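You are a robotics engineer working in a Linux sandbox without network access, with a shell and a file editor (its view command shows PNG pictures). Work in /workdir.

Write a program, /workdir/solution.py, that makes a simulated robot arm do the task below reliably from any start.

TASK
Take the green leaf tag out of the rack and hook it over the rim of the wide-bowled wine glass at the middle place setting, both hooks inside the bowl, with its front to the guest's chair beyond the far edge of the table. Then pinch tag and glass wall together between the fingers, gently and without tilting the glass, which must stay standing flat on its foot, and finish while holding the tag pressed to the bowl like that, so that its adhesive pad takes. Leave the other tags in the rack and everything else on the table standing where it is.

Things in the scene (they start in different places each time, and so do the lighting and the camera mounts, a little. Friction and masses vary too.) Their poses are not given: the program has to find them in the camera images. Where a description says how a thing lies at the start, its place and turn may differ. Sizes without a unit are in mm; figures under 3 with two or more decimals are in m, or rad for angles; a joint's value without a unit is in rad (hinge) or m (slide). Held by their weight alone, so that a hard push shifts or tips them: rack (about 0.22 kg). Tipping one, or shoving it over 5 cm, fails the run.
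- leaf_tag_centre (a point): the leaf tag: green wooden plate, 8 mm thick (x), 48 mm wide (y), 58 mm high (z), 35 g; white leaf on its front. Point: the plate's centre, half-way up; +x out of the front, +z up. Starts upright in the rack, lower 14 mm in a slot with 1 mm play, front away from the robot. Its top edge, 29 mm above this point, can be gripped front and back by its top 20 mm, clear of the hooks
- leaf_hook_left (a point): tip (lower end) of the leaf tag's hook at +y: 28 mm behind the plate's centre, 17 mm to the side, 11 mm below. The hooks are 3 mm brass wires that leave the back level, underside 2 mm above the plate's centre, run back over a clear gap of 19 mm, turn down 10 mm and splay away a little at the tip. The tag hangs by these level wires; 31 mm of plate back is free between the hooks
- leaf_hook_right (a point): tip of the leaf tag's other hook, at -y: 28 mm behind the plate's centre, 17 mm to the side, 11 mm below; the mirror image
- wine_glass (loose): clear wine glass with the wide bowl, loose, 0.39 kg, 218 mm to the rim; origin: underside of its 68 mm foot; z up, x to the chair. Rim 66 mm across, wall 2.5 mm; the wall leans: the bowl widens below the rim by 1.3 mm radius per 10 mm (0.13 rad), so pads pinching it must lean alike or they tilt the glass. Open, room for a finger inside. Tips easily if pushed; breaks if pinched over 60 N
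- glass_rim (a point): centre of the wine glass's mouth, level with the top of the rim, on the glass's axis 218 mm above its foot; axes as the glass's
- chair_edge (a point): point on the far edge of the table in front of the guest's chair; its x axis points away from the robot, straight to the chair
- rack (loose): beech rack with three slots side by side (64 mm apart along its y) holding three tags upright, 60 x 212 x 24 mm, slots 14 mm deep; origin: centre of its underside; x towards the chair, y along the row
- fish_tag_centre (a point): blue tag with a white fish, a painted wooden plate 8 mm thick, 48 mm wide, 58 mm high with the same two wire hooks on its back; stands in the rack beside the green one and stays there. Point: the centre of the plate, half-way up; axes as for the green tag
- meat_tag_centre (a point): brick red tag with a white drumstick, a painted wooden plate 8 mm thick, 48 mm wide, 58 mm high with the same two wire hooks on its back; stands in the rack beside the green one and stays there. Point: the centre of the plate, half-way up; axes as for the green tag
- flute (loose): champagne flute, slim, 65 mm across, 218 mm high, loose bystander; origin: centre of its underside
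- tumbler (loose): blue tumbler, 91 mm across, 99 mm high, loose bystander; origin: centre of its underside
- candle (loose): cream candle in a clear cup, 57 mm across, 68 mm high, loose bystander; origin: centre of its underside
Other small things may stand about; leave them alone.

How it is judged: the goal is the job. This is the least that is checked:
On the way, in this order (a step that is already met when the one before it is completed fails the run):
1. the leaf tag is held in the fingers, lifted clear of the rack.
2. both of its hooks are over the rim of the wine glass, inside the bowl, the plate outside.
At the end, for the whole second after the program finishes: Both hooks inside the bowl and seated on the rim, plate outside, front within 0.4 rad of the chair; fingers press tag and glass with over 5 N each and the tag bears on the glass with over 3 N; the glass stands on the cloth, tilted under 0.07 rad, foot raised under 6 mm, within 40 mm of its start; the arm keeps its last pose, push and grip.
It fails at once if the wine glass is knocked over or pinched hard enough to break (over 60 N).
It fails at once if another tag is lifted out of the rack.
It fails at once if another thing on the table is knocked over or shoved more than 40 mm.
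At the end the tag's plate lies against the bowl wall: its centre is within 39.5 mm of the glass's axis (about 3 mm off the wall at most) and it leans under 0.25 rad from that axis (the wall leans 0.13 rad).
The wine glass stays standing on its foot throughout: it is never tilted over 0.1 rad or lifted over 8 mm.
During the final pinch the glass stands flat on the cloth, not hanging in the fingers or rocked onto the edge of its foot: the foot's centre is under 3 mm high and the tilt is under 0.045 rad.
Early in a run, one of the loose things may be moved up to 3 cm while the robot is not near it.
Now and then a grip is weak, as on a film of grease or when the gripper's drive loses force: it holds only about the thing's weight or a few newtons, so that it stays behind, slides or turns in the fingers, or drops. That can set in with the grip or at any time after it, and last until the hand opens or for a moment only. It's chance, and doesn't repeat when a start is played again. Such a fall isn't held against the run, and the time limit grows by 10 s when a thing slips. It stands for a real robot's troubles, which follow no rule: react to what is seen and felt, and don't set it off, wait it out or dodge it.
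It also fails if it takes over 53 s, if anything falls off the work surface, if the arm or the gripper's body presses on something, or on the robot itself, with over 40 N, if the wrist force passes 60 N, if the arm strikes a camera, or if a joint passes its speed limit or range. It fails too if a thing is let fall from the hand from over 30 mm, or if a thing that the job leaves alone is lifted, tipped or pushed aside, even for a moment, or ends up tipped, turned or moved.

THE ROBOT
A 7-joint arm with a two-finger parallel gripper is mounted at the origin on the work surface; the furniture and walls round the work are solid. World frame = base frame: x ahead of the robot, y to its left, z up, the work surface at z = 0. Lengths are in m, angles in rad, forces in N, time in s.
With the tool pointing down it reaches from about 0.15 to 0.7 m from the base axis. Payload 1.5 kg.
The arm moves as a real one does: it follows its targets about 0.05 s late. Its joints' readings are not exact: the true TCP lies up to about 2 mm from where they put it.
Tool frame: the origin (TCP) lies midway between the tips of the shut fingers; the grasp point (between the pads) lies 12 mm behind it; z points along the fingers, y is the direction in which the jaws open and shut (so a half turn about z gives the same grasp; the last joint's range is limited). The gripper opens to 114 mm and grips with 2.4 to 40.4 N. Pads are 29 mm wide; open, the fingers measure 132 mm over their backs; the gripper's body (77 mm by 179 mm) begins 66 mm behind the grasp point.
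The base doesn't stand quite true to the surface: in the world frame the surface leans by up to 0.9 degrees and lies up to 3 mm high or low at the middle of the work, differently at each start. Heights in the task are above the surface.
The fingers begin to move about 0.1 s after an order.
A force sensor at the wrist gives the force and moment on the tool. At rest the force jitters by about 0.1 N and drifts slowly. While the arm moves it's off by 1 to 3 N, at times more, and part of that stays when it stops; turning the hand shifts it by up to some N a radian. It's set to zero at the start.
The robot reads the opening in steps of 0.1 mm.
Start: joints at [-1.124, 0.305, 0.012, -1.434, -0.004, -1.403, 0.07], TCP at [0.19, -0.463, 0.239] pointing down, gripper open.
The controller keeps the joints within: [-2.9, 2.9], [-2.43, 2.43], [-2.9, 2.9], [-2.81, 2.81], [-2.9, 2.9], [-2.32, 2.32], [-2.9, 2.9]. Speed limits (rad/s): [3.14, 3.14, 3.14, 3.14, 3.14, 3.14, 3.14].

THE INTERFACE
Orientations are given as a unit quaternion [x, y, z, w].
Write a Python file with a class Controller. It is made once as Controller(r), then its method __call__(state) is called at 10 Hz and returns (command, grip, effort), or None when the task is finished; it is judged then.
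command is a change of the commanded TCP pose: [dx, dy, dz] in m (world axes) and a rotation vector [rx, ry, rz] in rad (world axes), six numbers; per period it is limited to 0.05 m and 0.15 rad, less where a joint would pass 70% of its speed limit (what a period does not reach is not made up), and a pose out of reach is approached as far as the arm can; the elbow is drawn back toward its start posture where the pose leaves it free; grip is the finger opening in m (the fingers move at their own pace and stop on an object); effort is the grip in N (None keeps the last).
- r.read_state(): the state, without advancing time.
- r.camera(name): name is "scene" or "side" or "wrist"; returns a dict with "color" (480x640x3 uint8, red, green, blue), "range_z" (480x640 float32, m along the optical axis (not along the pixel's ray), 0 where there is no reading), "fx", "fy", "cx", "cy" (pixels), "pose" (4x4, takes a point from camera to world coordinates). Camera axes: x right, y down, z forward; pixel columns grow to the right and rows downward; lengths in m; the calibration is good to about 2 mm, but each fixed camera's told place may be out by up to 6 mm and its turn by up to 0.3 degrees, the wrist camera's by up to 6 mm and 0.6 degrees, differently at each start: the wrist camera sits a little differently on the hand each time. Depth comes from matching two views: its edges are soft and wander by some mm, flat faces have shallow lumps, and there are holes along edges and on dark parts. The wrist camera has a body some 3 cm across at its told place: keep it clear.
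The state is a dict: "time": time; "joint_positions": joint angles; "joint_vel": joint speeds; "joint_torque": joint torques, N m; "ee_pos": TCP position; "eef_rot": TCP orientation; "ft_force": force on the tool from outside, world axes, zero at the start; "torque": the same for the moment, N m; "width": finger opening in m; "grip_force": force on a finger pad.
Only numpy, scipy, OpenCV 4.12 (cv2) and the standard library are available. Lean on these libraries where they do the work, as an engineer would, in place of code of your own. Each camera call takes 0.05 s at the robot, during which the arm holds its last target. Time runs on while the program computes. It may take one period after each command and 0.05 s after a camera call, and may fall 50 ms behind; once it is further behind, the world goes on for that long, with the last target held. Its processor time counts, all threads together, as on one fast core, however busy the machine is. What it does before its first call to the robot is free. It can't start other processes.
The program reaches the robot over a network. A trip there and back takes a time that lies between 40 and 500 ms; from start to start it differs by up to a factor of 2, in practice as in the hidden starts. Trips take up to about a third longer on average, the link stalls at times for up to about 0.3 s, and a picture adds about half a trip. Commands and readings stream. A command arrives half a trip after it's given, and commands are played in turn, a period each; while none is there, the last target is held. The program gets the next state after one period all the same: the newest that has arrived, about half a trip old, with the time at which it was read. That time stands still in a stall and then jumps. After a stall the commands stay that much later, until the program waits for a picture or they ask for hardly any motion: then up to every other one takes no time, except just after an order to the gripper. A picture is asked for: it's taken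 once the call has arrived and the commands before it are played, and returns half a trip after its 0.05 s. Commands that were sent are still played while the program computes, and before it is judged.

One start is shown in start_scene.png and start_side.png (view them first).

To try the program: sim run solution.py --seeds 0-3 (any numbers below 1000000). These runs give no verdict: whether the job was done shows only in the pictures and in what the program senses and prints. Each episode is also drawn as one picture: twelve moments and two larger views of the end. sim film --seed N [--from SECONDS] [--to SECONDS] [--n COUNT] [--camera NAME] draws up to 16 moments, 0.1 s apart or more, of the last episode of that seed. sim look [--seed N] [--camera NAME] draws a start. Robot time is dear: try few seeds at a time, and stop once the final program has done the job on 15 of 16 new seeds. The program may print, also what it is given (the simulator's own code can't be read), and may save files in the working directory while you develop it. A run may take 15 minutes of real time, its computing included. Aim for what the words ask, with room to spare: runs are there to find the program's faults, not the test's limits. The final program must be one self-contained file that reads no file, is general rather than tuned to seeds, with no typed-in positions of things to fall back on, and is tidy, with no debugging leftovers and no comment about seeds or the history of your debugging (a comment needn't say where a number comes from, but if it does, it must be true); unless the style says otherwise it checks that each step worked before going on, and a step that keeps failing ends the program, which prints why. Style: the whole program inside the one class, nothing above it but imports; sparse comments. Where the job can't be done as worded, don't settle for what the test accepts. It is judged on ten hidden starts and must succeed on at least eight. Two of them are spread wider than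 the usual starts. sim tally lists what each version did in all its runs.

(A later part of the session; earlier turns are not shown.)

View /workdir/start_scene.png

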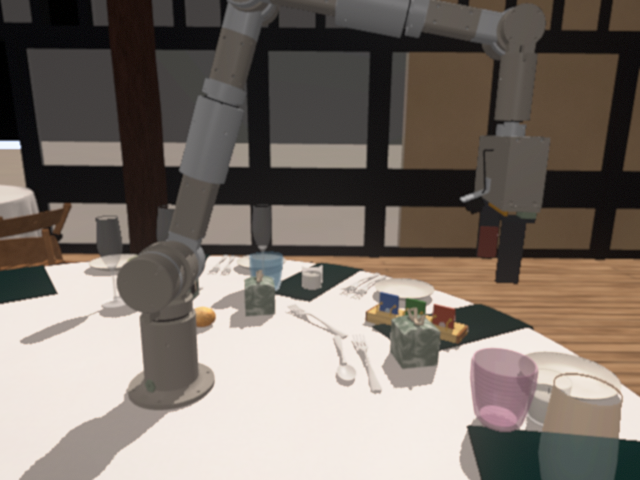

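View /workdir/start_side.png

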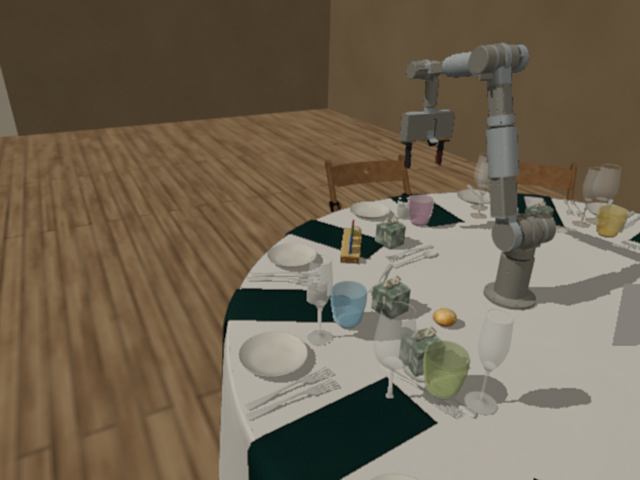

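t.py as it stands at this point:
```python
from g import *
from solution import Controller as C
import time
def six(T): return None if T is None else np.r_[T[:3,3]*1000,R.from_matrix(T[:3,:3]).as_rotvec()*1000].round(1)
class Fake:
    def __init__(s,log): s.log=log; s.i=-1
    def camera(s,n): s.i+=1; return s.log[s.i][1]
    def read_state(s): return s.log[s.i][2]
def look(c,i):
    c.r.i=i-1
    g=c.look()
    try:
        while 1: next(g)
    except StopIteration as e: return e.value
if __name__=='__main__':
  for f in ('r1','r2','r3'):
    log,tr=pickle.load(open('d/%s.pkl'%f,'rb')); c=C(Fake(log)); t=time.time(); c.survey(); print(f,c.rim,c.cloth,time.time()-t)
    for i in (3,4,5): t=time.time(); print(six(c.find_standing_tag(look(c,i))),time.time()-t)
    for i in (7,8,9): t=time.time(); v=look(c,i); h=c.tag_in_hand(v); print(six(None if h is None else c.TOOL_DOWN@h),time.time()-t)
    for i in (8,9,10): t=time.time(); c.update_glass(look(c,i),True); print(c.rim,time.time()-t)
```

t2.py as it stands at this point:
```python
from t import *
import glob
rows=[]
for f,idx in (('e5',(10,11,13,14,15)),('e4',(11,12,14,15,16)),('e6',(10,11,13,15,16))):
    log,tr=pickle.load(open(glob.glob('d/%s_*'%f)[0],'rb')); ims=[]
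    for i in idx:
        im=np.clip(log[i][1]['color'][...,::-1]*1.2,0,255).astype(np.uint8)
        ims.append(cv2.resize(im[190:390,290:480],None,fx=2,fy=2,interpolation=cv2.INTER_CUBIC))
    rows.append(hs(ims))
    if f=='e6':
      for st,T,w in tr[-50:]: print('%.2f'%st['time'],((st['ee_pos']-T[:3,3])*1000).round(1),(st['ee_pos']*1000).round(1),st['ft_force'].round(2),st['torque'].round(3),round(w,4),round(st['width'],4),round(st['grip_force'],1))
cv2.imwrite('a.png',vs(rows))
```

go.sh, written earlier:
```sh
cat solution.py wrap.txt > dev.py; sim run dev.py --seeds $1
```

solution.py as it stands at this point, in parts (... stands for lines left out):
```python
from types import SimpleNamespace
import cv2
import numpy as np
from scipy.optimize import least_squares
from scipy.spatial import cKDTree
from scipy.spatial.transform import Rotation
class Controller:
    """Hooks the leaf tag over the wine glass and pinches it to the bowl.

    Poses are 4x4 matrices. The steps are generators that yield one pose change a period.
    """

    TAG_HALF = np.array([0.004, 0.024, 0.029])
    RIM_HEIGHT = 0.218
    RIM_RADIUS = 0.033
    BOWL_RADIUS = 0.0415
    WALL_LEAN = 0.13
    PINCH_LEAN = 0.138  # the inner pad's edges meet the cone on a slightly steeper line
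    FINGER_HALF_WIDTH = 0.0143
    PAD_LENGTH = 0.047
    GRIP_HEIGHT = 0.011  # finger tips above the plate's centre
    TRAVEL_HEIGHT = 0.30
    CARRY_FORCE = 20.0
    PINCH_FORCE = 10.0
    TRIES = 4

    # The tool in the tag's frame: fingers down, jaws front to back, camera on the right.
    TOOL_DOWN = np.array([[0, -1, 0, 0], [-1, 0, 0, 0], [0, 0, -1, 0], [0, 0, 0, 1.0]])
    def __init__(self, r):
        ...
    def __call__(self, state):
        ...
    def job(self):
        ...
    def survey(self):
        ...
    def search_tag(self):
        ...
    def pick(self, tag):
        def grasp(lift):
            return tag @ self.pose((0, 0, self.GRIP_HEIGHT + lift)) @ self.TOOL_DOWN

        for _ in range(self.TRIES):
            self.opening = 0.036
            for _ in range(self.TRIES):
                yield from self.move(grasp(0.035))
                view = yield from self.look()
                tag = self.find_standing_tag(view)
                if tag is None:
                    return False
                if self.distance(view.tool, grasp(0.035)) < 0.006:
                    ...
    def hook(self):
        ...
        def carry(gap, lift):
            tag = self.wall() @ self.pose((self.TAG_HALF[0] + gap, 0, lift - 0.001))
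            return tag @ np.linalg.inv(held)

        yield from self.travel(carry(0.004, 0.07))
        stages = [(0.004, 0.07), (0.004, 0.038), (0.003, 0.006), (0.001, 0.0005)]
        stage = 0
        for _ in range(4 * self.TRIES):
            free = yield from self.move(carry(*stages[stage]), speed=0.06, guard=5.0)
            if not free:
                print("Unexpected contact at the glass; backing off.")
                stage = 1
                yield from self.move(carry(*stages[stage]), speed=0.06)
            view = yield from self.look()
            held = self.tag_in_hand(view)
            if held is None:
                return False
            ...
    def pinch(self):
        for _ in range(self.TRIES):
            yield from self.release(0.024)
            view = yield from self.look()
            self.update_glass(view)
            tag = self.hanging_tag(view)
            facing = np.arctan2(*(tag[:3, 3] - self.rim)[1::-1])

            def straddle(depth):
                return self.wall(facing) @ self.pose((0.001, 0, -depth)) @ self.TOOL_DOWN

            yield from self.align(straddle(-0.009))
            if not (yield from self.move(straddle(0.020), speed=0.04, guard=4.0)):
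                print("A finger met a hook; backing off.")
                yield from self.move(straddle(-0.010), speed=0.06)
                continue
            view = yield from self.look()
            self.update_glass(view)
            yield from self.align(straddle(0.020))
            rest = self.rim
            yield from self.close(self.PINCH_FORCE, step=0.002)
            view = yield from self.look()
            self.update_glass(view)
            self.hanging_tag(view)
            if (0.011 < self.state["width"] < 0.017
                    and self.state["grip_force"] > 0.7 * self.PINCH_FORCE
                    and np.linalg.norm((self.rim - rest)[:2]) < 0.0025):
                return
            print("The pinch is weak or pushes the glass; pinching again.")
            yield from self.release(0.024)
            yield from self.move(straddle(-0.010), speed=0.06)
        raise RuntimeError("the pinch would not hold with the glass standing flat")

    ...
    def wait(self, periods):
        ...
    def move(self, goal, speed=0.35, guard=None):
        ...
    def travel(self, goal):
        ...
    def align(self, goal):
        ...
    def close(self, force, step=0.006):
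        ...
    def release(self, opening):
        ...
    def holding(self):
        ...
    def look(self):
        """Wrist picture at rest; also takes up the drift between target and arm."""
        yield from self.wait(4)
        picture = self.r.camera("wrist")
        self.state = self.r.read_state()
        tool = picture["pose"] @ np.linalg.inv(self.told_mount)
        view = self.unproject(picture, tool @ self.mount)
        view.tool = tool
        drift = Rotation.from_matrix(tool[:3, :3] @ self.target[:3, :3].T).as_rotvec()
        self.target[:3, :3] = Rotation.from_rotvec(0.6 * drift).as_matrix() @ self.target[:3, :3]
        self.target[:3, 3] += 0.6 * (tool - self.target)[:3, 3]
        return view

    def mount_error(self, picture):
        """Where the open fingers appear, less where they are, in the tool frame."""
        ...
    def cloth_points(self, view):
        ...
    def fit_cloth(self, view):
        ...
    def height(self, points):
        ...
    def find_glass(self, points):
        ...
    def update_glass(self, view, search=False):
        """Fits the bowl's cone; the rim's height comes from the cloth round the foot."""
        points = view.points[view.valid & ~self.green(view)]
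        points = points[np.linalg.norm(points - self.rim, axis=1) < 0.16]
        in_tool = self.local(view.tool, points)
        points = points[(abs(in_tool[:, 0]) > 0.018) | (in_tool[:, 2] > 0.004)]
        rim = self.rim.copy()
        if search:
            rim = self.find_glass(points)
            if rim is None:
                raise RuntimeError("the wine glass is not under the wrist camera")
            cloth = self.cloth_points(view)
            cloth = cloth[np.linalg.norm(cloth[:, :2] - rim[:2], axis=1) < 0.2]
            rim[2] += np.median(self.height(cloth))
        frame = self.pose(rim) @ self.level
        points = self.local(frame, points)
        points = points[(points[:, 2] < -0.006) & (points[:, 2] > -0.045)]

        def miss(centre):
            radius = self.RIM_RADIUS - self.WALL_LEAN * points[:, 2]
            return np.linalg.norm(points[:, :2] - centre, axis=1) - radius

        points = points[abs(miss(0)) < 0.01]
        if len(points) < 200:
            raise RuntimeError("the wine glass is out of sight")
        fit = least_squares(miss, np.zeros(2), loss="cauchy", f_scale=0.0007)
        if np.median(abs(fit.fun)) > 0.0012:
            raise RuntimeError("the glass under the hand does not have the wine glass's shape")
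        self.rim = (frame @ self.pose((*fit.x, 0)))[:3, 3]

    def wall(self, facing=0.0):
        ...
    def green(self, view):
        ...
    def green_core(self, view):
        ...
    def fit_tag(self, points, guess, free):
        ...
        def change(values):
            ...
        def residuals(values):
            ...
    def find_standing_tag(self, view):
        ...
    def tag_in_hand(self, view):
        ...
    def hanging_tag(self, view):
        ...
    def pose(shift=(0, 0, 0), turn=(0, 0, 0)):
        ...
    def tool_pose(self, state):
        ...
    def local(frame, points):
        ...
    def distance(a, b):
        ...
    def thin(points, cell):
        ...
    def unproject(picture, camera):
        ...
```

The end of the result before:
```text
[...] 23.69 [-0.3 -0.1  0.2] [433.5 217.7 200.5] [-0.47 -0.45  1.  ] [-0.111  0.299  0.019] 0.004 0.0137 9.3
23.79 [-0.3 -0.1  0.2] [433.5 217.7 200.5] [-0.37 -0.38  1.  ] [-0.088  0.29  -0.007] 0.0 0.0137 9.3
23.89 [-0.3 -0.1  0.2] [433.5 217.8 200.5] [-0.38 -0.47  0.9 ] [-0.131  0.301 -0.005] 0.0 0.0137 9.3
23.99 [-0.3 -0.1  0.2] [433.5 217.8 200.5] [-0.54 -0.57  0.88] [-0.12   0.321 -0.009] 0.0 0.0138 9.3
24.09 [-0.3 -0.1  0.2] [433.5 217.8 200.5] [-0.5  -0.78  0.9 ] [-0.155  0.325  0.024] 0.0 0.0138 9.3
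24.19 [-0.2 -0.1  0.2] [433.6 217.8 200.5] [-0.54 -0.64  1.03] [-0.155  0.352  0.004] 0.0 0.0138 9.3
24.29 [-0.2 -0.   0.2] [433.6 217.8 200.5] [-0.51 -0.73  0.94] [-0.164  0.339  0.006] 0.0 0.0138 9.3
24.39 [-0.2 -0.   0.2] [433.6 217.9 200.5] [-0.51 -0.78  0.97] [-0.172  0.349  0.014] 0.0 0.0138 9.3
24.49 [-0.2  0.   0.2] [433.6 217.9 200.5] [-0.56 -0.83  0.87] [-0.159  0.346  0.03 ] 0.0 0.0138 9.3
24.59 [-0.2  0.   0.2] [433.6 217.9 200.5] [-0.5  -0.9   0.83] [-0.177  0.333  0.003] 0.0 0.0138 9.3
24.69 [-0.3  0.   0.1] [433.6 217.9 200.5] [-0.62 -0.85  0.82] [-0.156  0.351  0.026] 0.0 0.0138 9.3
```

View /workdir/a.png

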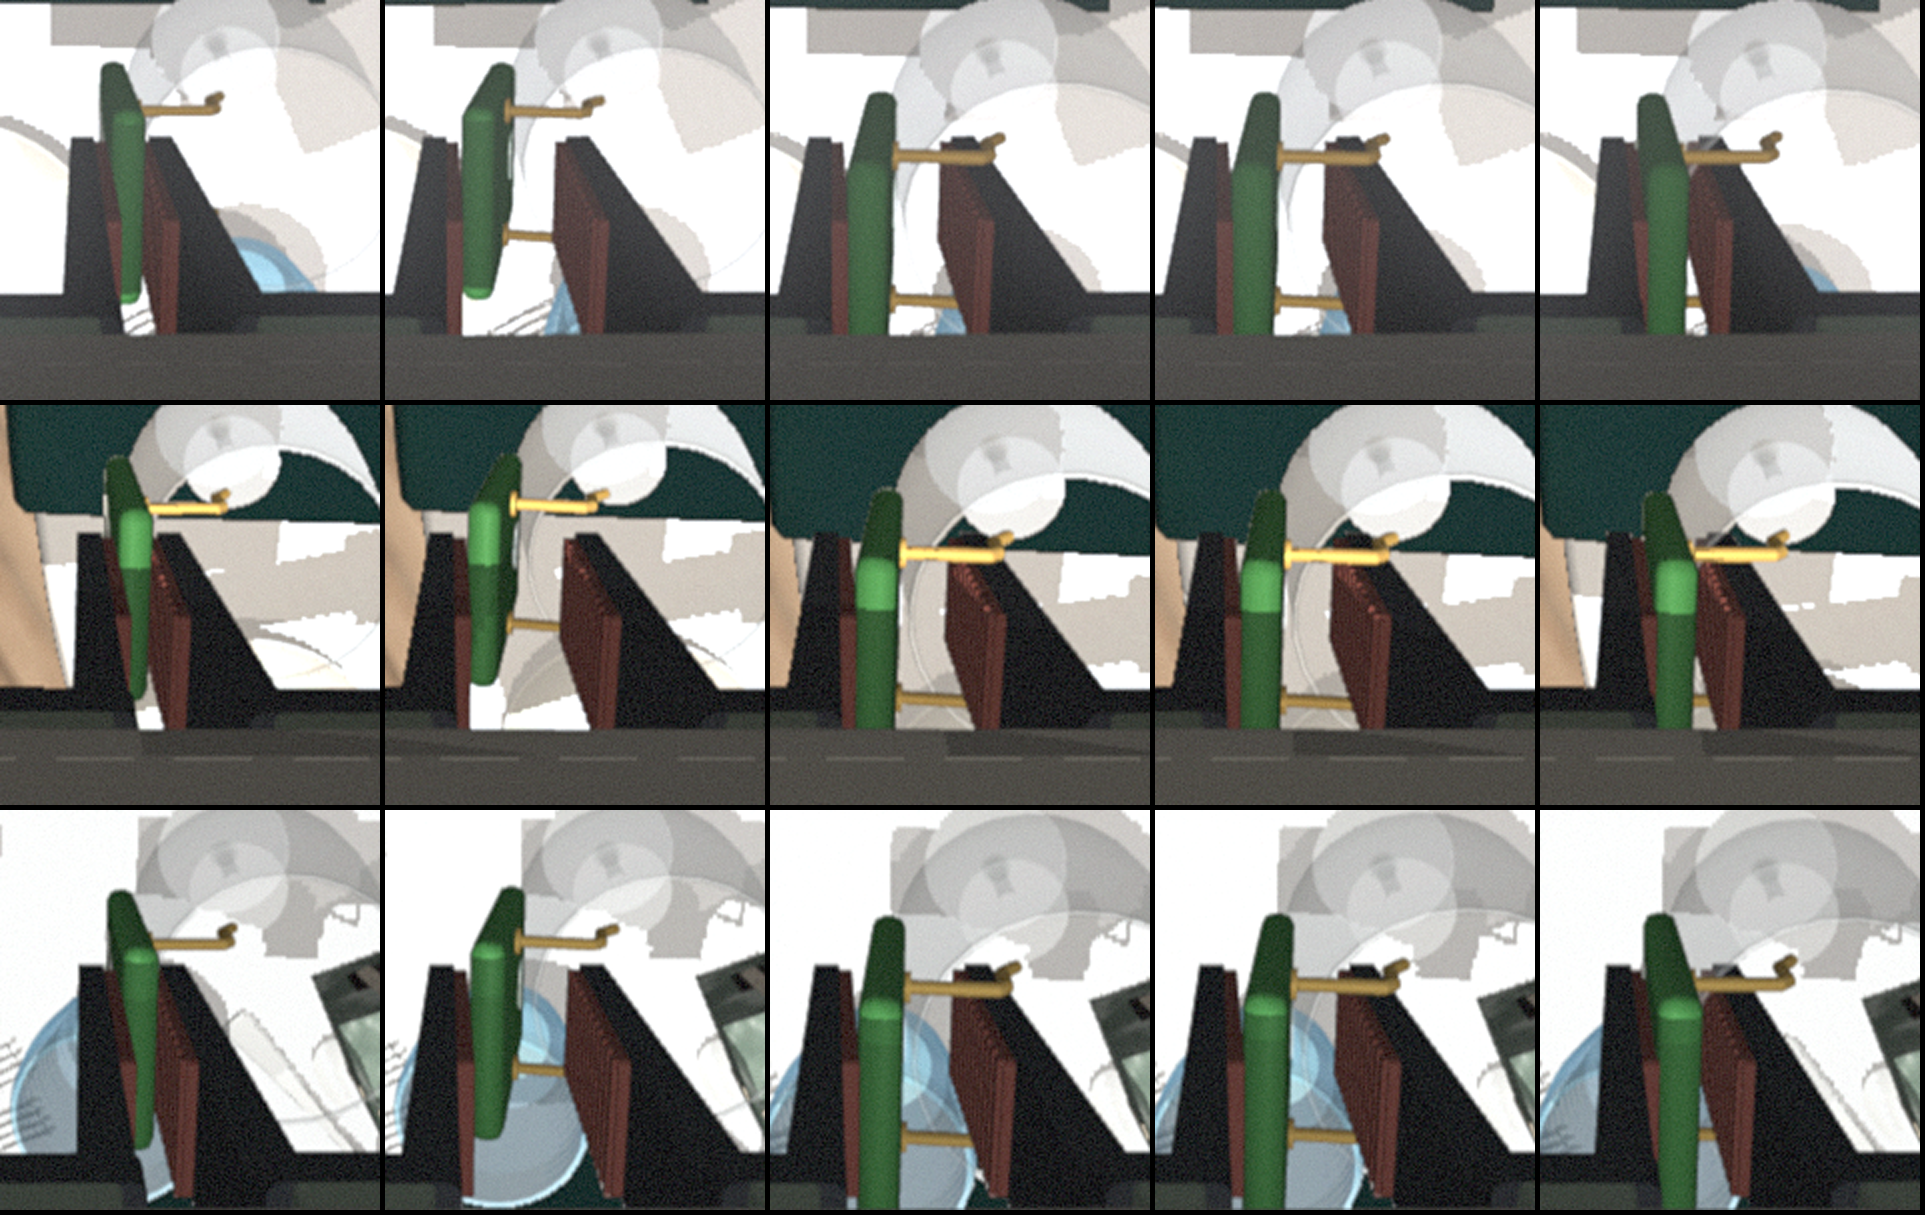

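```bash
cd /workdir; cat > t2.py <<'E'
from t import *
import glob
from scipy.optimize import least_squares
for f,idx in (('e5',range(7,16)),('e4',range(7,17)),('e6',range(7,17))):
    log,tr=pickle.load(open(glob.glob('d/%s_*'%f)[0],'rb')); c=C(Fake(log)); c.survey()
    for i in idx:
        v=look(c,i); c.update_glass(v,i==7)
        P=v.points[v.valid&~c.green(v)]; t=c.local(v.tool,P); P=P[(abs(t[:,0])>.018)|(t[:,2]>.004)]
        Q=c.local(c.pose(c.rim)@c.level,P); Q=Q[(Q[:,2]>-.045)&(Q[:,2]<.008)]; e=np.hypot(Q[:,0],Q[:,1])-.033+.13*Q[:,2]
        S=Q[(abs(e)<.003)&(Q[:,2]<-.006)]
        r2=least_squares(lambda x:np.hypot(*(S[:,:2]-x[:2]).T)-(x[2]-.13*S[:,2]),[0,0,.033],loss='cauchy',f_scale=.0007)
        W=Q[(abs(e)<.0015)&(Q[:,1]<-.026)&(Q[:,2]>-.02)]
        print(f,i,(r2.x*1000).round(1),len(S),len(W),(np.percentile(W[:,2],[90,95,98])*1000).round(1))
for f in ('d/r3.pkl',glob.glob('d/e4_*')[0]):
    log,tr=pickle.load(open(f,'rb')); print([(round(x[0]['time'],1),round(x[0]['grip_force'],1)) for x in tr if 8<x[0]['time']<14])
E
python3 t2.py
```

```text
e5 7 [ 0.2 -1.  32.1] 1242 379 [-4.  -3.2 -2.4]
e5 8 [ 0.1 -0.2 32.8] 1584 513 [-3.4 -2.4 -1.8]
e5 9 [ 0.1 -0.3 32.7] 2178 795 [-1.8 -1.1 -0.5]
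e5 10 [ 0.  -0.1 32.9] 2240 827 [-1.7 -1.1 -0.5]
e5 11 [ 0.2 -0.6 32.4] 2554 844 [-1.6 -0.9 -0.5]
e5 12 [ 0.1 -0.3 32.7] 2625 922 [-1.5 -0.9 -0.4]
e5 13 [ 0.2 -0.8 32.3] 3375 1366 [-0.9 -0.2  0.3]
e5 14 [ 0.1 -0.5 32.5] 3441 1411 [-0.9 -0.2  0.2]
e5 15 [ 0.1 -0.7 32.3] 3293 1412 [-1.  -0.2  0.2]
e4 7 [ 0.3 -1.3 31.9] 1327 365 [-5.1 -4.3 -3.6]
e4 8 [ 0.3 -1.3 31.9] 1663 486 [-4.6 -3.8 -3.2]
e4 9 [ 0.3 -1.1 32. ] 2325 739 [-3.6 -3.  -2.5]
e4 10 [ 0.3 -1.3 31.8] 2490 839 [-3.2 -2.6 -2.2]
e4 11 [ 0.3 -1.6 31.6] 2396 814 [-3.3 -2.8 -2.2]
e4 12 [ 0.3 -1.  32. ] 2692 806 [-3.1 -2.7 -2.1]
e4 13 [ 0.2 -0.7 32.3] 2579 764 [-3.2 -2.6 -2.2]
e4 14 [ 0.4 -1.6 31.6] 3347 1208 [-2.7 -2.2 -1.7]
e4 15 [ 0.4 -1.4 31.7] 3347 1227 [-2.7 -2.2 -1.6]
e4 16 [ 0.3 -1.4 31.7] 3222 1254 [-2.8 -2.1 -1.8]
e6 7 [ 0.1 -0.4 32.6] 1351 383 [-3.7 -3.  -2. ]
e6 8 [ 0.1 -0.6 32.5] 1873 627 [-3.  -2.1 -1.6]
e6 9 [ 0.1 -0.3 32.7] 2661 913 [-1.8 -1.1 -0.6]
e6 10 [-0.   0.1 33.1] 2771 1005 [-1.7 -1.1 -0.6]
e6 11 [ 0.1 -0.4 32.7] 3016 993 [-1.7 -1.  -0.5]
e6 12 [ 0.1 -0.4 32.7] 2938 1002 [-1.5 -1.  -0.4]
e6 13 [ 0.2 -0.8 32.3] 3894 1620 [-1.3 -0.5 -0. ]
e6 14 [ 0.1 -0.6 32.5] 3946 1637 [-1.2 -0.5  0.1]
e6 15 [ 0.2 -0.9 32.2] 3922 1596 [-1.3 -0.5  0. ]
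e6 16 [ 0.2 -0.8 32.2] 3752 1638 [-1.3 -0.4 -0. ]
[(8.1, 15.0), (8.2, 15.0), (8.3, 15.0), (8.4, 15.0), (8.5, 15.0), (8.6, 15.0), (8.7, 15.0), (8.8, 15.0), (8.9, 15.0), (9.0, 15.0), (9.1, 15.0), (9.2, 15.0), (9.3, 15.0), (9.4, 4.2), (9.5, 15.0), (9.6, 15.0), (9.7, 15.0), (9.8, 15.0), (9.9, 15.0), (10.0, 15.0), (10.1, 15.0), (10.2, 15.0), (10.3, 15.0), (10.4, 15.0), (10.5, 15.0), (10.6, 15.0), (10.7, 15.0), (10.8, 15.0), (10.9, 15.0), (11.0, 15.0), (11.1, 15.0), (11.2, 15.0), (11.3, 15.0), (11.4, 15.0), (11.5, 15.0), (11.6, 15.0), (11.7, 15.0), (11.8, 15.0), (11.9, 15.0), (12.0, 15.0), (12.1, 15.0), (12.3, 15.0), (12.4, 15.0), (12.5, 15.0), (12.6, 15.0), (12.7, 15.0), (12.8, 15.0), (12.9, 15.0), (13.2, 15.0), (13.3, 15.0), (13.4, 15.0), (13.5, 15.0), (13.6, 15.0), (13.7, 15.0), (13.8, 15.0), (13.9, 15.0), (14.0, 15.0)]
[(8.0, 20.0), (8.1, 20.0), (8.2, 20.0), (8.3, 20.0), (8.4, 20.0), (8.5, 20.0), (8.6, 20.0), (8.7, 20.0), (8.8, 20.0), (8.9, 20.0), (9.0, 20.0), (9.1, 20.0), (9.2, 20.0), (9.5, 20.0), (9.6, 20.0), (9.7, 20.0), (9.8, 20.0), (9.9, 20.0), (10.0, 20.0), (10.1, 20.0), (10.2, 20.0), (10.3, 20.0), (10.4, 20.0), (10.5, 20.0), (10.6, 20.0), (10.7, 20.0), (10.8, 20.0), (10.9, 4.6), (11.0, 20.0), (11.1, 20.0), (11.2, 20.0), (11.3, 20.0), (11.4, 20.0), (11.5, 20.0), (11.6, 20.0), (11.7, 20.0), (11.8, 20.0), (11.9, 20.0), (12.0, 20.0), (12.1, 20.0), (12.2, 20.0), (12.3, 20.0), (12.4, 20.0), (12.5, 20.0), (12.6, 20.0), (12.7, 20.0), (12.8, 20.0), (12.9, 20.0), (13.0, 20.0), (13.1, 20.0), (13.2, 20.0), (13.3, 20.0), (13.4, 20.0), (13.5, 20.0), (13.7, 20.0), (13.8, 20.0), (13.9, 20.0)]
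```

```bash
cd /workdir; python3 - <<'E'
s=open('solution.py').read()
s=s.replace("RIM_RADIUS = 0.033\n","RIM_RADIUS = 0.032  # of the wall's outside, just under the rim\n")
s=s.replace("GRIP_HEIGHT = 0.011","GRIP_HEIGHT = 0.009")
s=s.replace('''        """Fits the bowl's cone; the rim's height comes from the cloth round the foot."""''','''        """Fits the bowl's cone, and takes the rim's height from the top of the near wall."""''')
s=s.replace('''        points = points[(points[:, 2] < -0.006) & (points[:, 2] > -0.045)]
''','''        points = points[(points[:, 2] < 0.005) & (points[:, 2] > -0.045)]
''')
s=s.replace('''        self.rim = (frame @ self.pose((*fit.x, 0)))[:3, 3]
''','''        near = (abs(fit.fun) < 0.0015) & (points[:, 1] < fit.x[1] - 0.025) & (points[:, 2] > -0.02)
        top = np.percentile(points[near, 2], 98) + 0.0008 if near.sum() > 200 and not search else 0
        self.rim = (frame @ self.pose((*fit.x, top)))[:3, 3]
''')
s=s.replace("self.pose((0.001, 0, -depth))","self.pose((0.0014, 0, -depth))").replace("release(0.024)","release(0.022)")
s=s.replace('''            view = yield from self.look()
            self.update_glass(view)
            yield from self.align(straddle(0.020))
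            rest = self.rim
''','''            self.update_glass((yield from self.align(straddle(0.020))))
            rest = self.rim
''')
s=s.replace('''< 0.0007:
                return
''','''< 0.0007:
                break
        return view
''')
open('solution.py','w').write(s)
w=open('wrap.txt').read()
w=w.replace("            s.rec.camera('side')\n","            s.rec.camera('side'); print('dips',[(round(x[0]['time'],1),round(x[0]['grip_force'],1)) for x in s.tr if x[2]==0 and x[0]['width']<.016 and x[0]['grip_force']<8][:20])\n")
open('wrap.txt','w').write(w)
E
bash go.sh 7-14 > o.txt; cat o.txt | cut -c1-150
```

```text
seed 7: ran (23.3 s, 0.07 s of it while the program computed)
  peaks (forces smoothed over 0.04 s; joint_speed as a share of its limit): {'wrist_N': 2.28, 'joint_speed': 0.37}
  printed:
    3.6 #3 stand [ 477.1  -72.2   36.6   13.3   -6.  -117.1]
    5.6 #4 stand [ 478.6  -72.7   36.    13.3   -5.9 -128. ]
    9.4 #6 held [ 0.   0.1 -9.4  7.5  0.   0. ] 0.007956 20.0
    12.6 #7 held [ 0.  -0.  -9.4  5.8  0.   0. ] 0.007956 20.0
    12.6 #7 rim [452.1 141.  217.4] tool/wall [ 9.4 -1.5 78.7 -1.4  2.5  0. ] F [ 0.2  0.2 -0.9]
    14.0 #8 held [ 0.   0.  -9.4  8.   0.   0. ] 0.007956 20.0
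    14.0 #8 rim [452.4 140.7 217. ] tool/wall [ 7.9  0.4 46.9 -6.  -0.6 -0.2] F [ 0.2  0.  -1. ]
    15.5 #9 held [ 0.  -0.  -9.4  7.8  0.   0. ] 0.007956 20.0
    15.5 #9 rim [452.5 140.4 217.4] tool/wall [ 7.   0.4 14.2 -7.5 -0.5  0.2] F [ 0.2  0.1 -0.7]
    16.2 #10 held [ 0.   0.2 -9.3  9.2  0.   0. ] 0.007956 20.0
    16.2 #10 rim [452.6 140.6 217.7] tool/wall [ 5.3  0.1  9.  -7.3 -0.8 -0. ] F [-0.   0.2 -0.9]
    17.3 #11 rim [452.7 140.6 217.4] tool/wall [ 4.7 -0.1  8.7 -7.7  0.3  0.1] F [ 0.4 -0.1 -0.4]
    17.3 #11 hang [  9.3   0.   -3.4  15.2  50.6 -21.7] 0.022032
    19.9 #13 rim [452.8 140.5 218.2] tool/wall [  1.1   0.  -20.4   0.3  -0.5   0.7] F [ 0.4  0.4 -0.4]
    21.8 #14 rim [452.3 140.7 218.2] tool/wall [  1.5  -0.4 -20.7   0.    0.    0.2] F [ 0.2 -0.3  1.6]
    21.8 #14 hang [ 4.1 -0.1 -2.1  3.8  6.3 64.4] 0.01326
    Done: holding the tag pressed to the bowl.
    21.8 #14 end 0.01326 9.341076839633047 [ 0.16 -0.34  1.56] [ 0.39  0.25 -0.03 -1.63 -0.04 -1.12  1.95]
    dips [(7.6, 0.0)]
    d/e8_1578.pkl
seed 8: ran (24.06 s, 0.12 s of it while the program computed)
  peaks (forces smoothed over 0.04 s; joint_speed as a share of its limit): {'wrist_N': 2.69, 'joint_speed': 0.37}
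  printed:
    3.8 #3 stand [476.  -74.7  35.8  -4.    3.2  43.8]
    5.7 #4 stand [477.8 -74.6  36.2  -4.    3.2  36.2]
    9.5 #6 held [ 0.  -0.4 -9.3  2.2  0.   0. ] 0.007956 20.0
    12.8 #7 held [ 0.  -0.1 -9.3  7.8  0.   0. ] 0.007956 20.0
    12.8 #7 rim [541.9 201.7 215.4] tool/wall [ 9.5 -2.5 83.9 -0.3  0.2 -1.1] F [-0.   0.  -0.3]
    14.5 #8 held [ 0.  -0.4 -9.3  4.   0.   0. ] 0.007956 20.0
    14.5 #8 rim [542.2 201.6 214.2] tool/wall [ 7.5  0.7 47.1 -8.   0.7  0.9] F [ 0.1  0.4 -0.3]
    16.0 #9 held [ 0.  -0.4 -9.3  4.1  0.   0. ] 0.007956 20.0
    16.0 #9 rim [542.5 201.6 214.8] tool/wall [ 6.6  0.8 14.  -3.9 -0.3  0.7] F [ 0.   0.4 -0.5]
    16.8 #10 held [ 0.  -0.4 -9.2  6.3  0.   0. ] 0.007956 20.0
    16.8 #10 rim [542.4 201.6 214.6] tool/wall [ 5.5  0.6  9.2 -3.7 -1.   0.1] F [ 0.1  0.6 -0.3]
    17.9 #11 rim [542.7 201.6 214.7] tool/wall [ 4.7  0.4  8.6 -4.2  0.3  0.3] F [0.  0.5 0. ]
    17.9 #11 hang [ 10.1   0.2  -3.6   5.6   8.3 -59. ] 0.022032
    20.5 #13 rim [542.9 201.7 215.2] tool/wall [  1.1   0.1 -20.1   0.8  -0.4   4.1] F [-0.2  0.3  0.1]
    22.5 #14 rim [542.1 201.8 215.4] tool/wall [  1.9  -0.4 -20.5   0.1  -0.4   4. ] F [-0.  -0.3  2.5]
    22.5 #14 hang [ 4.2 -0.3 -2.2  8.8 15.4 41.1] 0.013158
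    Done: holding the tag pressed to the bowl.
    22.5 #14 end 0.013158 9.299111911341242 [-0.   -0.3   2.51] [ 0.4   0.49  0.03 -1.3  -0.08 -1.24  2.01]
    dips [(7.7, 0.0)]
    d/e9_1579.pkl
seed 9: ran (26.07 s, 0.1 s of it while the program computed)
  peaks (forces smoothed over 0.04 s; joint_speed as a share of its limit): {'wrist_N': 9.19, 'joint_speed': 0.37}
  printed:
    3.7 #3 stand [ 440.1 -318.9   39.4   -1.4    9.6    4.1]
    5.7 #4 stand [ 440.9 -320.1   38.5   -1.4    9.6    4.8]
    9.5 #6 held [ 0.  -2.  -8.5 -0.8  0.   0. ] 0.007956 20.0
    14.3 #7 held [  0.   -0.5  -8.7 -13.    0.    0. ] 0.007956 20.0
    14.3 #7 rim [590.5 212.  213.6] tool/wall [11.1  0.5 77.8 -0.3  1.1  1.3] F [-0.1 -0.2 -0.8]
    15.8 #8 held [ 0.  -0.2 -8.7 -9.9  0.   0. ] 0.007956 20.0
    15.8 #8 rim [590.8 212.3 212.7] tool/wall [ 7.7 -0.3 46.6 12.8  0.3 -0.3] F [-0.1 -0.3 -0.5]
    17.2 #9 held [ 0.   1.5 -8.7 -8.1  0.   0. ] 0.007956 20.0
    17.2 #9 rim [591.  212.5 213.4] tool/wall [ 6.9 -0.2 13.  10.  -0.1 -0.2] F [-0.2 -0.5 -0.5]
    18.0 #10 held [ 0.  -1.5 -8.7 -9.1  0.   0. ] 0.007956 20.0
    18.0 #10 rim [591.1 212.6 213.6] tool/wall [ 5.1 -1.7  7.   7.8  1.1 -0.1] F [-0.3 -0.1 -0.2]
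    18.8 #11 held [  0.    3.9  -8.7 -10.3   0.    0. ] 0.007956 20.0
    18.8 #11 rim [591.  212.6 213.5] tool/wall [ 5.   1.3  9.1  9.5 -0.7 -0.4] F [-0.1 -0.3 -0.7]
    19.5 #12 held [ 0.  -0.4 -8.7 -8.9  0.   0. ] 0.007956 20.0
    19.5 #12 rim [591.  212.7 213.3] tool/wall [ 6.  -5.4  8.8 10.4 -1.1 -2.4] F [-0.1 -0.4 -0.5]
    20.3 #13 held [  0.   -1.1  -8.6 -12.3   0.    0. ] 0.007956 20.0
    20.3 #13 rim [590.4 212.5 213.6] tool/wall [ 4.9  2.4  9.3  9.7 -2.3  3.3] F [ 0.5 -0.1 -0.6]
    21.4 #14 rim [591.1 212.7 213.4] tool/wall [ 4.6  1.2  8.2  9.  -0.2  1.5] F [-0.3 -0.5 -0.1]
    21.4 #14 hang [10.9  1.2 -3.9 -4.1 -0.1 23. ] 0.022032
    A finger met a hook; backing off.
    24.6 #16 rim [591.3 211.4 213.5] tool/wall [ 1.1  2.1 10.4  4.2 -0.4 28.4] F [-0.2 -0.6 -0.4]
    Stopped: the tag does not hang on the rim
    24.6 #16 end 0.022032 0.011701945174991124 [-0.21 -0.57 -0.37] [ 0.36  0.59  0.08 -1.05 -0.1  -1.38  1.98]
    dips [(7.8, 0.0)]
    d/e10_1582.pkl
seed 10: ran (23.27 s, 0.09 s of it while the program computed)
  peaks (forces smoothed over 0.04 s; joint_speed as a share of its limit): {'wrist_N': 1.91, 'joint_speed': 0.37}
  printed:
    3.6 #3 stand [ 444.2 -144.8   38.3    7.2   10.  -212. ]
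    5.5 #4 stand [ 443.4 -143.5   38.2    7.3   10.  -204.2]
    9.2 #6 held [ 0.  -0.3 -8.9  1.   0.   0. ] 0.007956 20.0
    12.5 #7 held [ 0.  -0.3 -9.1 -7.5  0.   0. ] 0.007956 20.0
    12.5 #7 rim [506.5 123.5 217.4] tool/wall [12.2  4.2 81.4 -0.3 -0.2 -0.2] F [ 0.1 -0.1 -0.2]
    14.0 #8 held [ 0.  -0.3 -8.9 -0.9  0.   0. ] 0.007956 20.0
    14.0 #8 rim [506.5 123.8 216.9] tool/wall [ 7.6 -0.2 45.9  7.2  1.2  0.3] F [ 0.1 -0.1 -0.2]
    15.5 #9 held [ 0.  -0.2 -8.9  3.1  0.   0. ] 0.007956 20.0
    15.5 #9 rim [506.4 123.7 217.7] tool/wall [ 7.   0.3 13.1  0.6 -0.2 -0.3] F [ 0.1  0.  -0.6]
    16.2 #10 held [ 0.  -0.2 -9.1 -5.7  0.   0. ] 0.007956 20.0
    16.2 #10 rim [506.3 123.8 217.9] tool/wall [ 5.5 -0.   8.5 -3.5 -0.8 -0.3] F [ 0.1 -0.2 -0.4]
    17.3 #11 rim [506.4 123.9 218.1] tool/wall [ 4.8  0.1  7.8 -3.   0.6  0.2] F [-0.2 -0.1  0.1]
    17.3 #11 hang [  8.9  -0.2  -3.5  -4.   61.  -50.5] 0.022032
    19.9 #13 rim [506.4 123.8 218.7] tool/wall [  1.3  -0.1 -20.1  -0.2  -0.7  -3.2] F [ 0.2 -0.1  0.3]
    21.8 #14 rim [506.3 124.  218.6] tool/wall [  1.1  -0.4 -20.4  -0.6   0.4  -3.3] F [-0.6 -0.7  0.8]
    21.8 #14 hang [  4.2  -0.6  -1.9 -14.  -13.8  38.8] 0.013566
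    Done: holding the tag pressed to the bowl.
    21.8 #14 end 0.013566 9.231576874823872 [-0.56 -0.69  0.76] [ 0.3   0.36  0.01 -1.48 -0.04 -1.18  1.89]
    dips [(7.4, 0.0)]
    d/e7_1583.pkl
seed 11: ran (27.6 s, 0.06 s of it while the program computed)
  peaks (forces smoothed over 0.04 s; joint_speed as a share of its limit): {'wrist_N': 2.5, 'joint_speed': 0.37}
  printed:
    3.6 #3 stand [ 434.  -270.6   34.7   -3.8   -6.4 -349.8]
    5.6 #4 stand [ 436.9 -271.1   34.2   -3.8   -6.4 -353.8]
    9.4 #6 held [ 0.   0.  -8.7 -0.1  0.   0. ] 0.007956 20.0
    14.6 #7 held [ 0.  -0.  -8.7 -2.7  0.   0. ] 0.007956 20.0
    14.6 #7 rim [403.2 399.6 211.1] tool/wall [17.7 -4.4 74.7 -3.   2.1  1.3] F [-0.  -0.6 -0. ]
    15.4 #8 held [ 0.   0.1 -8.7  8.1  0.   0. ] 0.007956 20.0
    15.4 #8 rim [403.2 399.7 211. ] tool/wall [10.9 -3.2 77.6 -0.4 -2.1 -6.9] F [-0.4 -0.3 -0.5]
    16.9 #9 held [ 0.   0.1 -8.7  3.7  0.   0. ] 0.007956 20.0
    16.9 #9 rim [403.5 399.6 209.8] tool/wall [ 5.9  1.7 47.  -6.7  1.6  4.4] F [-0.2  0.  -0.2]
    17.6 #10 held [ 0.   0.1 -8.8 -0.3  0.   0. ] 0.007956 20.0
    17.6 #10 rim [403.6 399.6 209.6] tool/wall [ 7.6  1.1 46.6 -1.7 -0.4  1.4] F [ 0.2 -0.2 -0.4]
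    19.1 #11 held [ 0.   0.  -8.7  2.8  0.   0. ] 0.007956 20.0
    19.1 #11 rim [403.7 399.6 210.5] tool/wall [ 6.6  0.2 13.1  0.9 -0.   0.5] F [-0.2 -0.  -0. ]
    19.8 #12 held [ 0.   0.1 -8.7  2.5  0.   0. ] 0.007956 20.0
    19.8 #12 rim [403.7 399.7 210.6] tool/wall [ 5.4  0.3  8.6 -1.9 -1.  -0.8] F [ 0.1 -0.2 -0. ]
    20.9 #13 rim [403.7 399.7 210.6] tool/wall [ 4.7 -0.2  7.9 -3.2  0.5  0.2] F [-0.3 -0.3  0. ]
    20.9 #13 hang [  9.4   0.4  -3.8  -0.3  33.2 -28.6] 0.022032
    24.1 #16 rim [403.9 399.8 211.1] tool/wall [  1.1   0.2 -20.4   1.3  -0.1   8.8] F [-0.   0.1  0.2]
    26.1 #17 rim [403.3 400.3 211.2] tool/wall [  1.5  -0.4 -20.8   0.9   0.4   8.9] F [-0.5 -1.2  2. ]
    26.1 #17 hang [  3.7  -0.4  -2.9 -25.7  26.4  96.8] 0.013974
    Done: holding the tag pressed to the bowl.
    26.1 #17 end 0.013974 9.397103416514483 [-0.45 -1.2   2.04] [ 0.85  0.47  0.01 -1.34 -0.12 -1.24  2.45]
    dips [(7.7, 0.0)]
    d/e12_1613.pkl
seed 12: ran (23.74 s, 0.12 s of it while the program computed)
  peaks (forces smoothed over 0.04 s; joint_speed as a share of its limit): {'wrist_N': 1.93, 'joint_speed': 0.37}
  printed:
    3.8 #3 stand [ 462.7  -70.1   37.2   -8.8  -11.8 -144.4]
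    5.8 #4 stand [ 461.6  -68.9   37.4   -8.7  -11.9 -159.6]
    9.5 #6 held [ 0.  -0.7 -9.3  6.7  0.   0. ] 0.007956 20.0
    12.6 #7 held [ 0.  -0.7 -9.4  4.6  0.   0. ] 0.007956 20.0
    12.6 #7 rim [488.8  82.5 214.6] tool/wall [ 9.9 -0.6 80.2  0.9 -0.6  3.4] F [-0.2  0.4 -0.4]
    14.2 #8 held [ 0.  -0.8 -9.3  3.3  0.   0. ] 0.007956 20.0
    14.2 #8 rim [488.7  82.4 214.7] tool/wall [ 7.7 -0.4 45.8 -5.8  1.1 -1.8] F [-0.3  0.  -0.1]
    15.7 #9 held [ 0.  -0.6 -9.2  0.9  0.   0. ] 0.007956 20.0
    15.7 #9 rim [488.5  82.4 215.2] tool/wall [ 7.2  0.6 13.7 -3.2  0.1 -0.3] F [-0.4  0.2 -0.2]
    16.4 #10 held [ 0.  -0.8 -9.4  4.1  0.   0. ] 0.007956 20.0
    16.4 #10 rim [488.3  82.5 215.2] tool/wall [ 5.4  0.4  8.9 -0.7 -0.5 -0.2] F [-0.2  0.1 -0.2]
    17.5 #11 rim [488.4  82.5 215.6] tool/wall [ 4.8  0.3  8.  -1.   0.3 -0.1] F [0.1 0.  0.4]
    17.5 #11 hang [ 10.7  -0.3  -3.9  22.7  -4.7 -24.2] 0.022032
    20.2 #13 rim [488.4  82.6 215.9] tool/wall [  1.3  -0.4 -19.9  -0.9  -0.6  -7.5] F [-0.   0.2  0.4]
    22.2 #14 rim [487.6  83.  215.9] tool/wall [  2.   -0.9 -20.3  -1.1  -0.2  -7.5] F [ 0.2 -0.5  1.5]
    22.2 #14 hang [ 4.  -0.9 -2.1 22.7 -6.3 68.5] 0.012036
    Done: holding the tag pressed to the bowl.
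    22.2 #14 end 0.012036 9.157543443875511 [ 0.21 -0.5   1.52] [ 0.26  0.3  -0.02 -1.57 -0.04 -1.13  1.84]
    dips [(7.8, 0.0)]
    d/e11_1621.pkl
seed 13: ran (24.54 s, 0.09 s of it while the program computed)
  peaks (forces smoothed over 0.04 s; joint_speed as a share of its limit): {'wrist_N': 2.71, 'joint_speed': 0.37}
  printed:
    3.7 #3 stand [ 488.4  -78.5   33.7    3.4    9.1 -113.7]
    5.7 #4 stand [ 490.5  -75.9   35.1    3.3    9.1 -121.1]
    9.4 #6 held [ 0.  -0.2 -8.9 -1.7  0.   0. ] 0.007956 20.0
    12.8 #7 held [ 0.   0.  -9.  -4.7  0.   0. ] 0.007956 20.0
    12.8 #7 rim [454.  226.9 215.8] tool/wall [ 9.2  1.  84.5 -0.3 -0.1  0.1] F [ 0.3  0.3 -0.5]
    14.5 #8 held [ 0.  -0.  -9.   1.7  0.   0. ] 0.007956 20.0
    14.5 #8 rim [454.6 227.3 215.7] tool/wall [ 6.9 -0.7 45.5  3.9  1.3  0.3] F [ 0.5  0.3 -0.6]
    15.9 #9 held [ 0.   0.1 -9.  -0.3  0.   0. ] 0.007956 20.0
    15.9 #9 rim [454.6 227.4 216.5] tool/wall [ 7.  -0.2 13.2 -1.9 -0.3 -0.3] F [ 0.3  0.3 -0.5]
    16.7 #10 held [ 0.   0.1 -9.  -3.1  0.   0. ] 0.007956 20.0
    16.7 #10 rim [454.7 227.7 216.7] tool/wall [ 5.3 -0.1  8.7  1.  -0.9  0.1] F [ 0.8  0.3 -0.3]
    17.8 #11 rim [454.7 227.6 216.6] tool/wall [ 4.7 -0.3  8.1  0.3  0.7  0.2] F [ 0.5  0.1 -0. ]
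    17.8 #11 hang [ 10.3   0.1  -3.7   4.9  12.4 -30.1] 0.022032
    21.1 #14 rim [455.  227.9 217.2] tool/wall [  0.9  -0.1 -20.6   0.5   0.    3.3] F [0.7 0.3 0.1]
    23.1 #15 rim [454.2 227.9 217.3] tool/wall [  1.7  -0.1 -20.8   0.5   0.2   3.2] F [0.9 0.4 2.3]
    23.1 #15 hang [ 3.4  0.8 -2.4  3.6 35.  92.1] 0.013158
    Done: holding the tag pressed to the bowl.
    23.1 #15 end 0.013158 9.239401467672508 [0.86 0.41 2.29] [ 0.54  0.34 -0.01 -1.52 -0.06 -1.17  2.12]
    dips [(7.7, 0.0)]
    d/e14_1629.pkl
seed 14: ran (24.32 s, 0.12 s of it while the program computed)
  peaks (forces smoothed over 0.04 s; joint_speed as a share of its limit): {'wrist_N': 1.54, 'joint_speed': 0.37}
  printed:
    3.6 #3 stand [ 480.4 -174.3   36.9   -5.5   -8.2  192.1]
    5.5 #4 stand [ 480.9 -174.1   36.8   -5.4   -8.2  174.8]
    9.2 #6 held [ 0.   2.6 -9.2  6.8  0.   0. ] 0.007956 20.0
    12.7 #7 held [ 0.   1.3 -9.4  5.4  0.   0. ] 0.007956 20.0
    12.7 #7 rim [548.1 129.5 214.1] tool/wall [14.6 -5.8 79.4 -0.1 -0.4 -0.4] F [ 0.2  0.  -0.4]
    13.6 #8 held [ 0.   1.2 -9.4  0.3  0.   0. ] 0.007956 20.0
    13.6 #8 rim [547.8 129.4 214.1] tool/wall [ 8.3 -3.7 77.4 -8.   1.5 -3.9] F [ 0.2  0.1 -0.5]
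    15.1 #9 held [ 0.   1.3 -9.4  2.1  0.   0. ] 0.007956 20.0
    15.1 #9 rim [548.  129.6 213.7] tool/wall [ 7.6  0.2 47.   0.9 -0.1  2.8] F [ 0.  -0.2 -0.4]
    16.5 #10 held [ 0.   1.2 -9.5  0.9  0.   0. ] 0.007956 20.0
    16.5 #10 rim [547.8 129.4 214.4] tool/wall [ 7.  -0.6 14.1 -1.5 -0.6  1. ] F [-0.1 -0.  -0.5]
    17.3 #11 held [ 0.   1.3 -9.4  3.5  0.   0. ] 0.007956 20.0
    17.3 #11 rim [547.8 129.6 214.6] tool/wall [ 5.1 -1.1  8.6 -0.7  0.2  0.5] F [ 0.   0.2 -0.3]
    18.3 #12 rim [547.7 129.7 214.6] tool/wall [ 4.9 -1.3  8.8 -0.7 -0.1  0.5] F [-0.1 -0.   0. ]
    18.3 #12 hang [  9.7   0.8  -3.6  -3.1  33.5 -39.6] 0.022032
    20.9 #14 rim [547.5 129.7 215.1] tool/wall [  1.5   0.7 -20.2   2.9  -0.5  19.6] F [0.1 0.  0.1]
    22.8 #15 rim [547.5 130.1 215.1] tool/wall [  1.2   0.1 -20.4   2.5   0.2  19.4] F [-0.3 -0.6  1.2]
    22.8 #15 hang [  3.7   0.1  -2.6 -36.2  11.6  98.4] 0.013974
    Done: holding the tag pressed to the bowl.
    22.8 #15 end 0.013974 9.208601791410729 [-0.34 -0.56  1.23] [ 0.28  0.44  0.02 -1.36 -0.06 -1.19  1.87]
    dips [(7.4, 0.0)]
    d/e13_1632.pkl
seed 7 drawn, picture: /workdir/pics/film_15_7.png
seed 8 drawn, picture: /workdir/pics/film_15_8.png
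seed 9 drawn, picture: /workdir/pics/film_15_9.png
seed 10 drawn, picture: /workdir/pics/film_15_10.png
seed 11 drawn, picture: /workdir/pics/film_15_11.png
seed 12 drawn, picture: /workdir/pics/film_15_12.png
seed 13 drawn, picture: /workdir/pics/film_15_13.png
seed 14 drawn, picture: /workdir/pics/film_15_14.png
8 run
```

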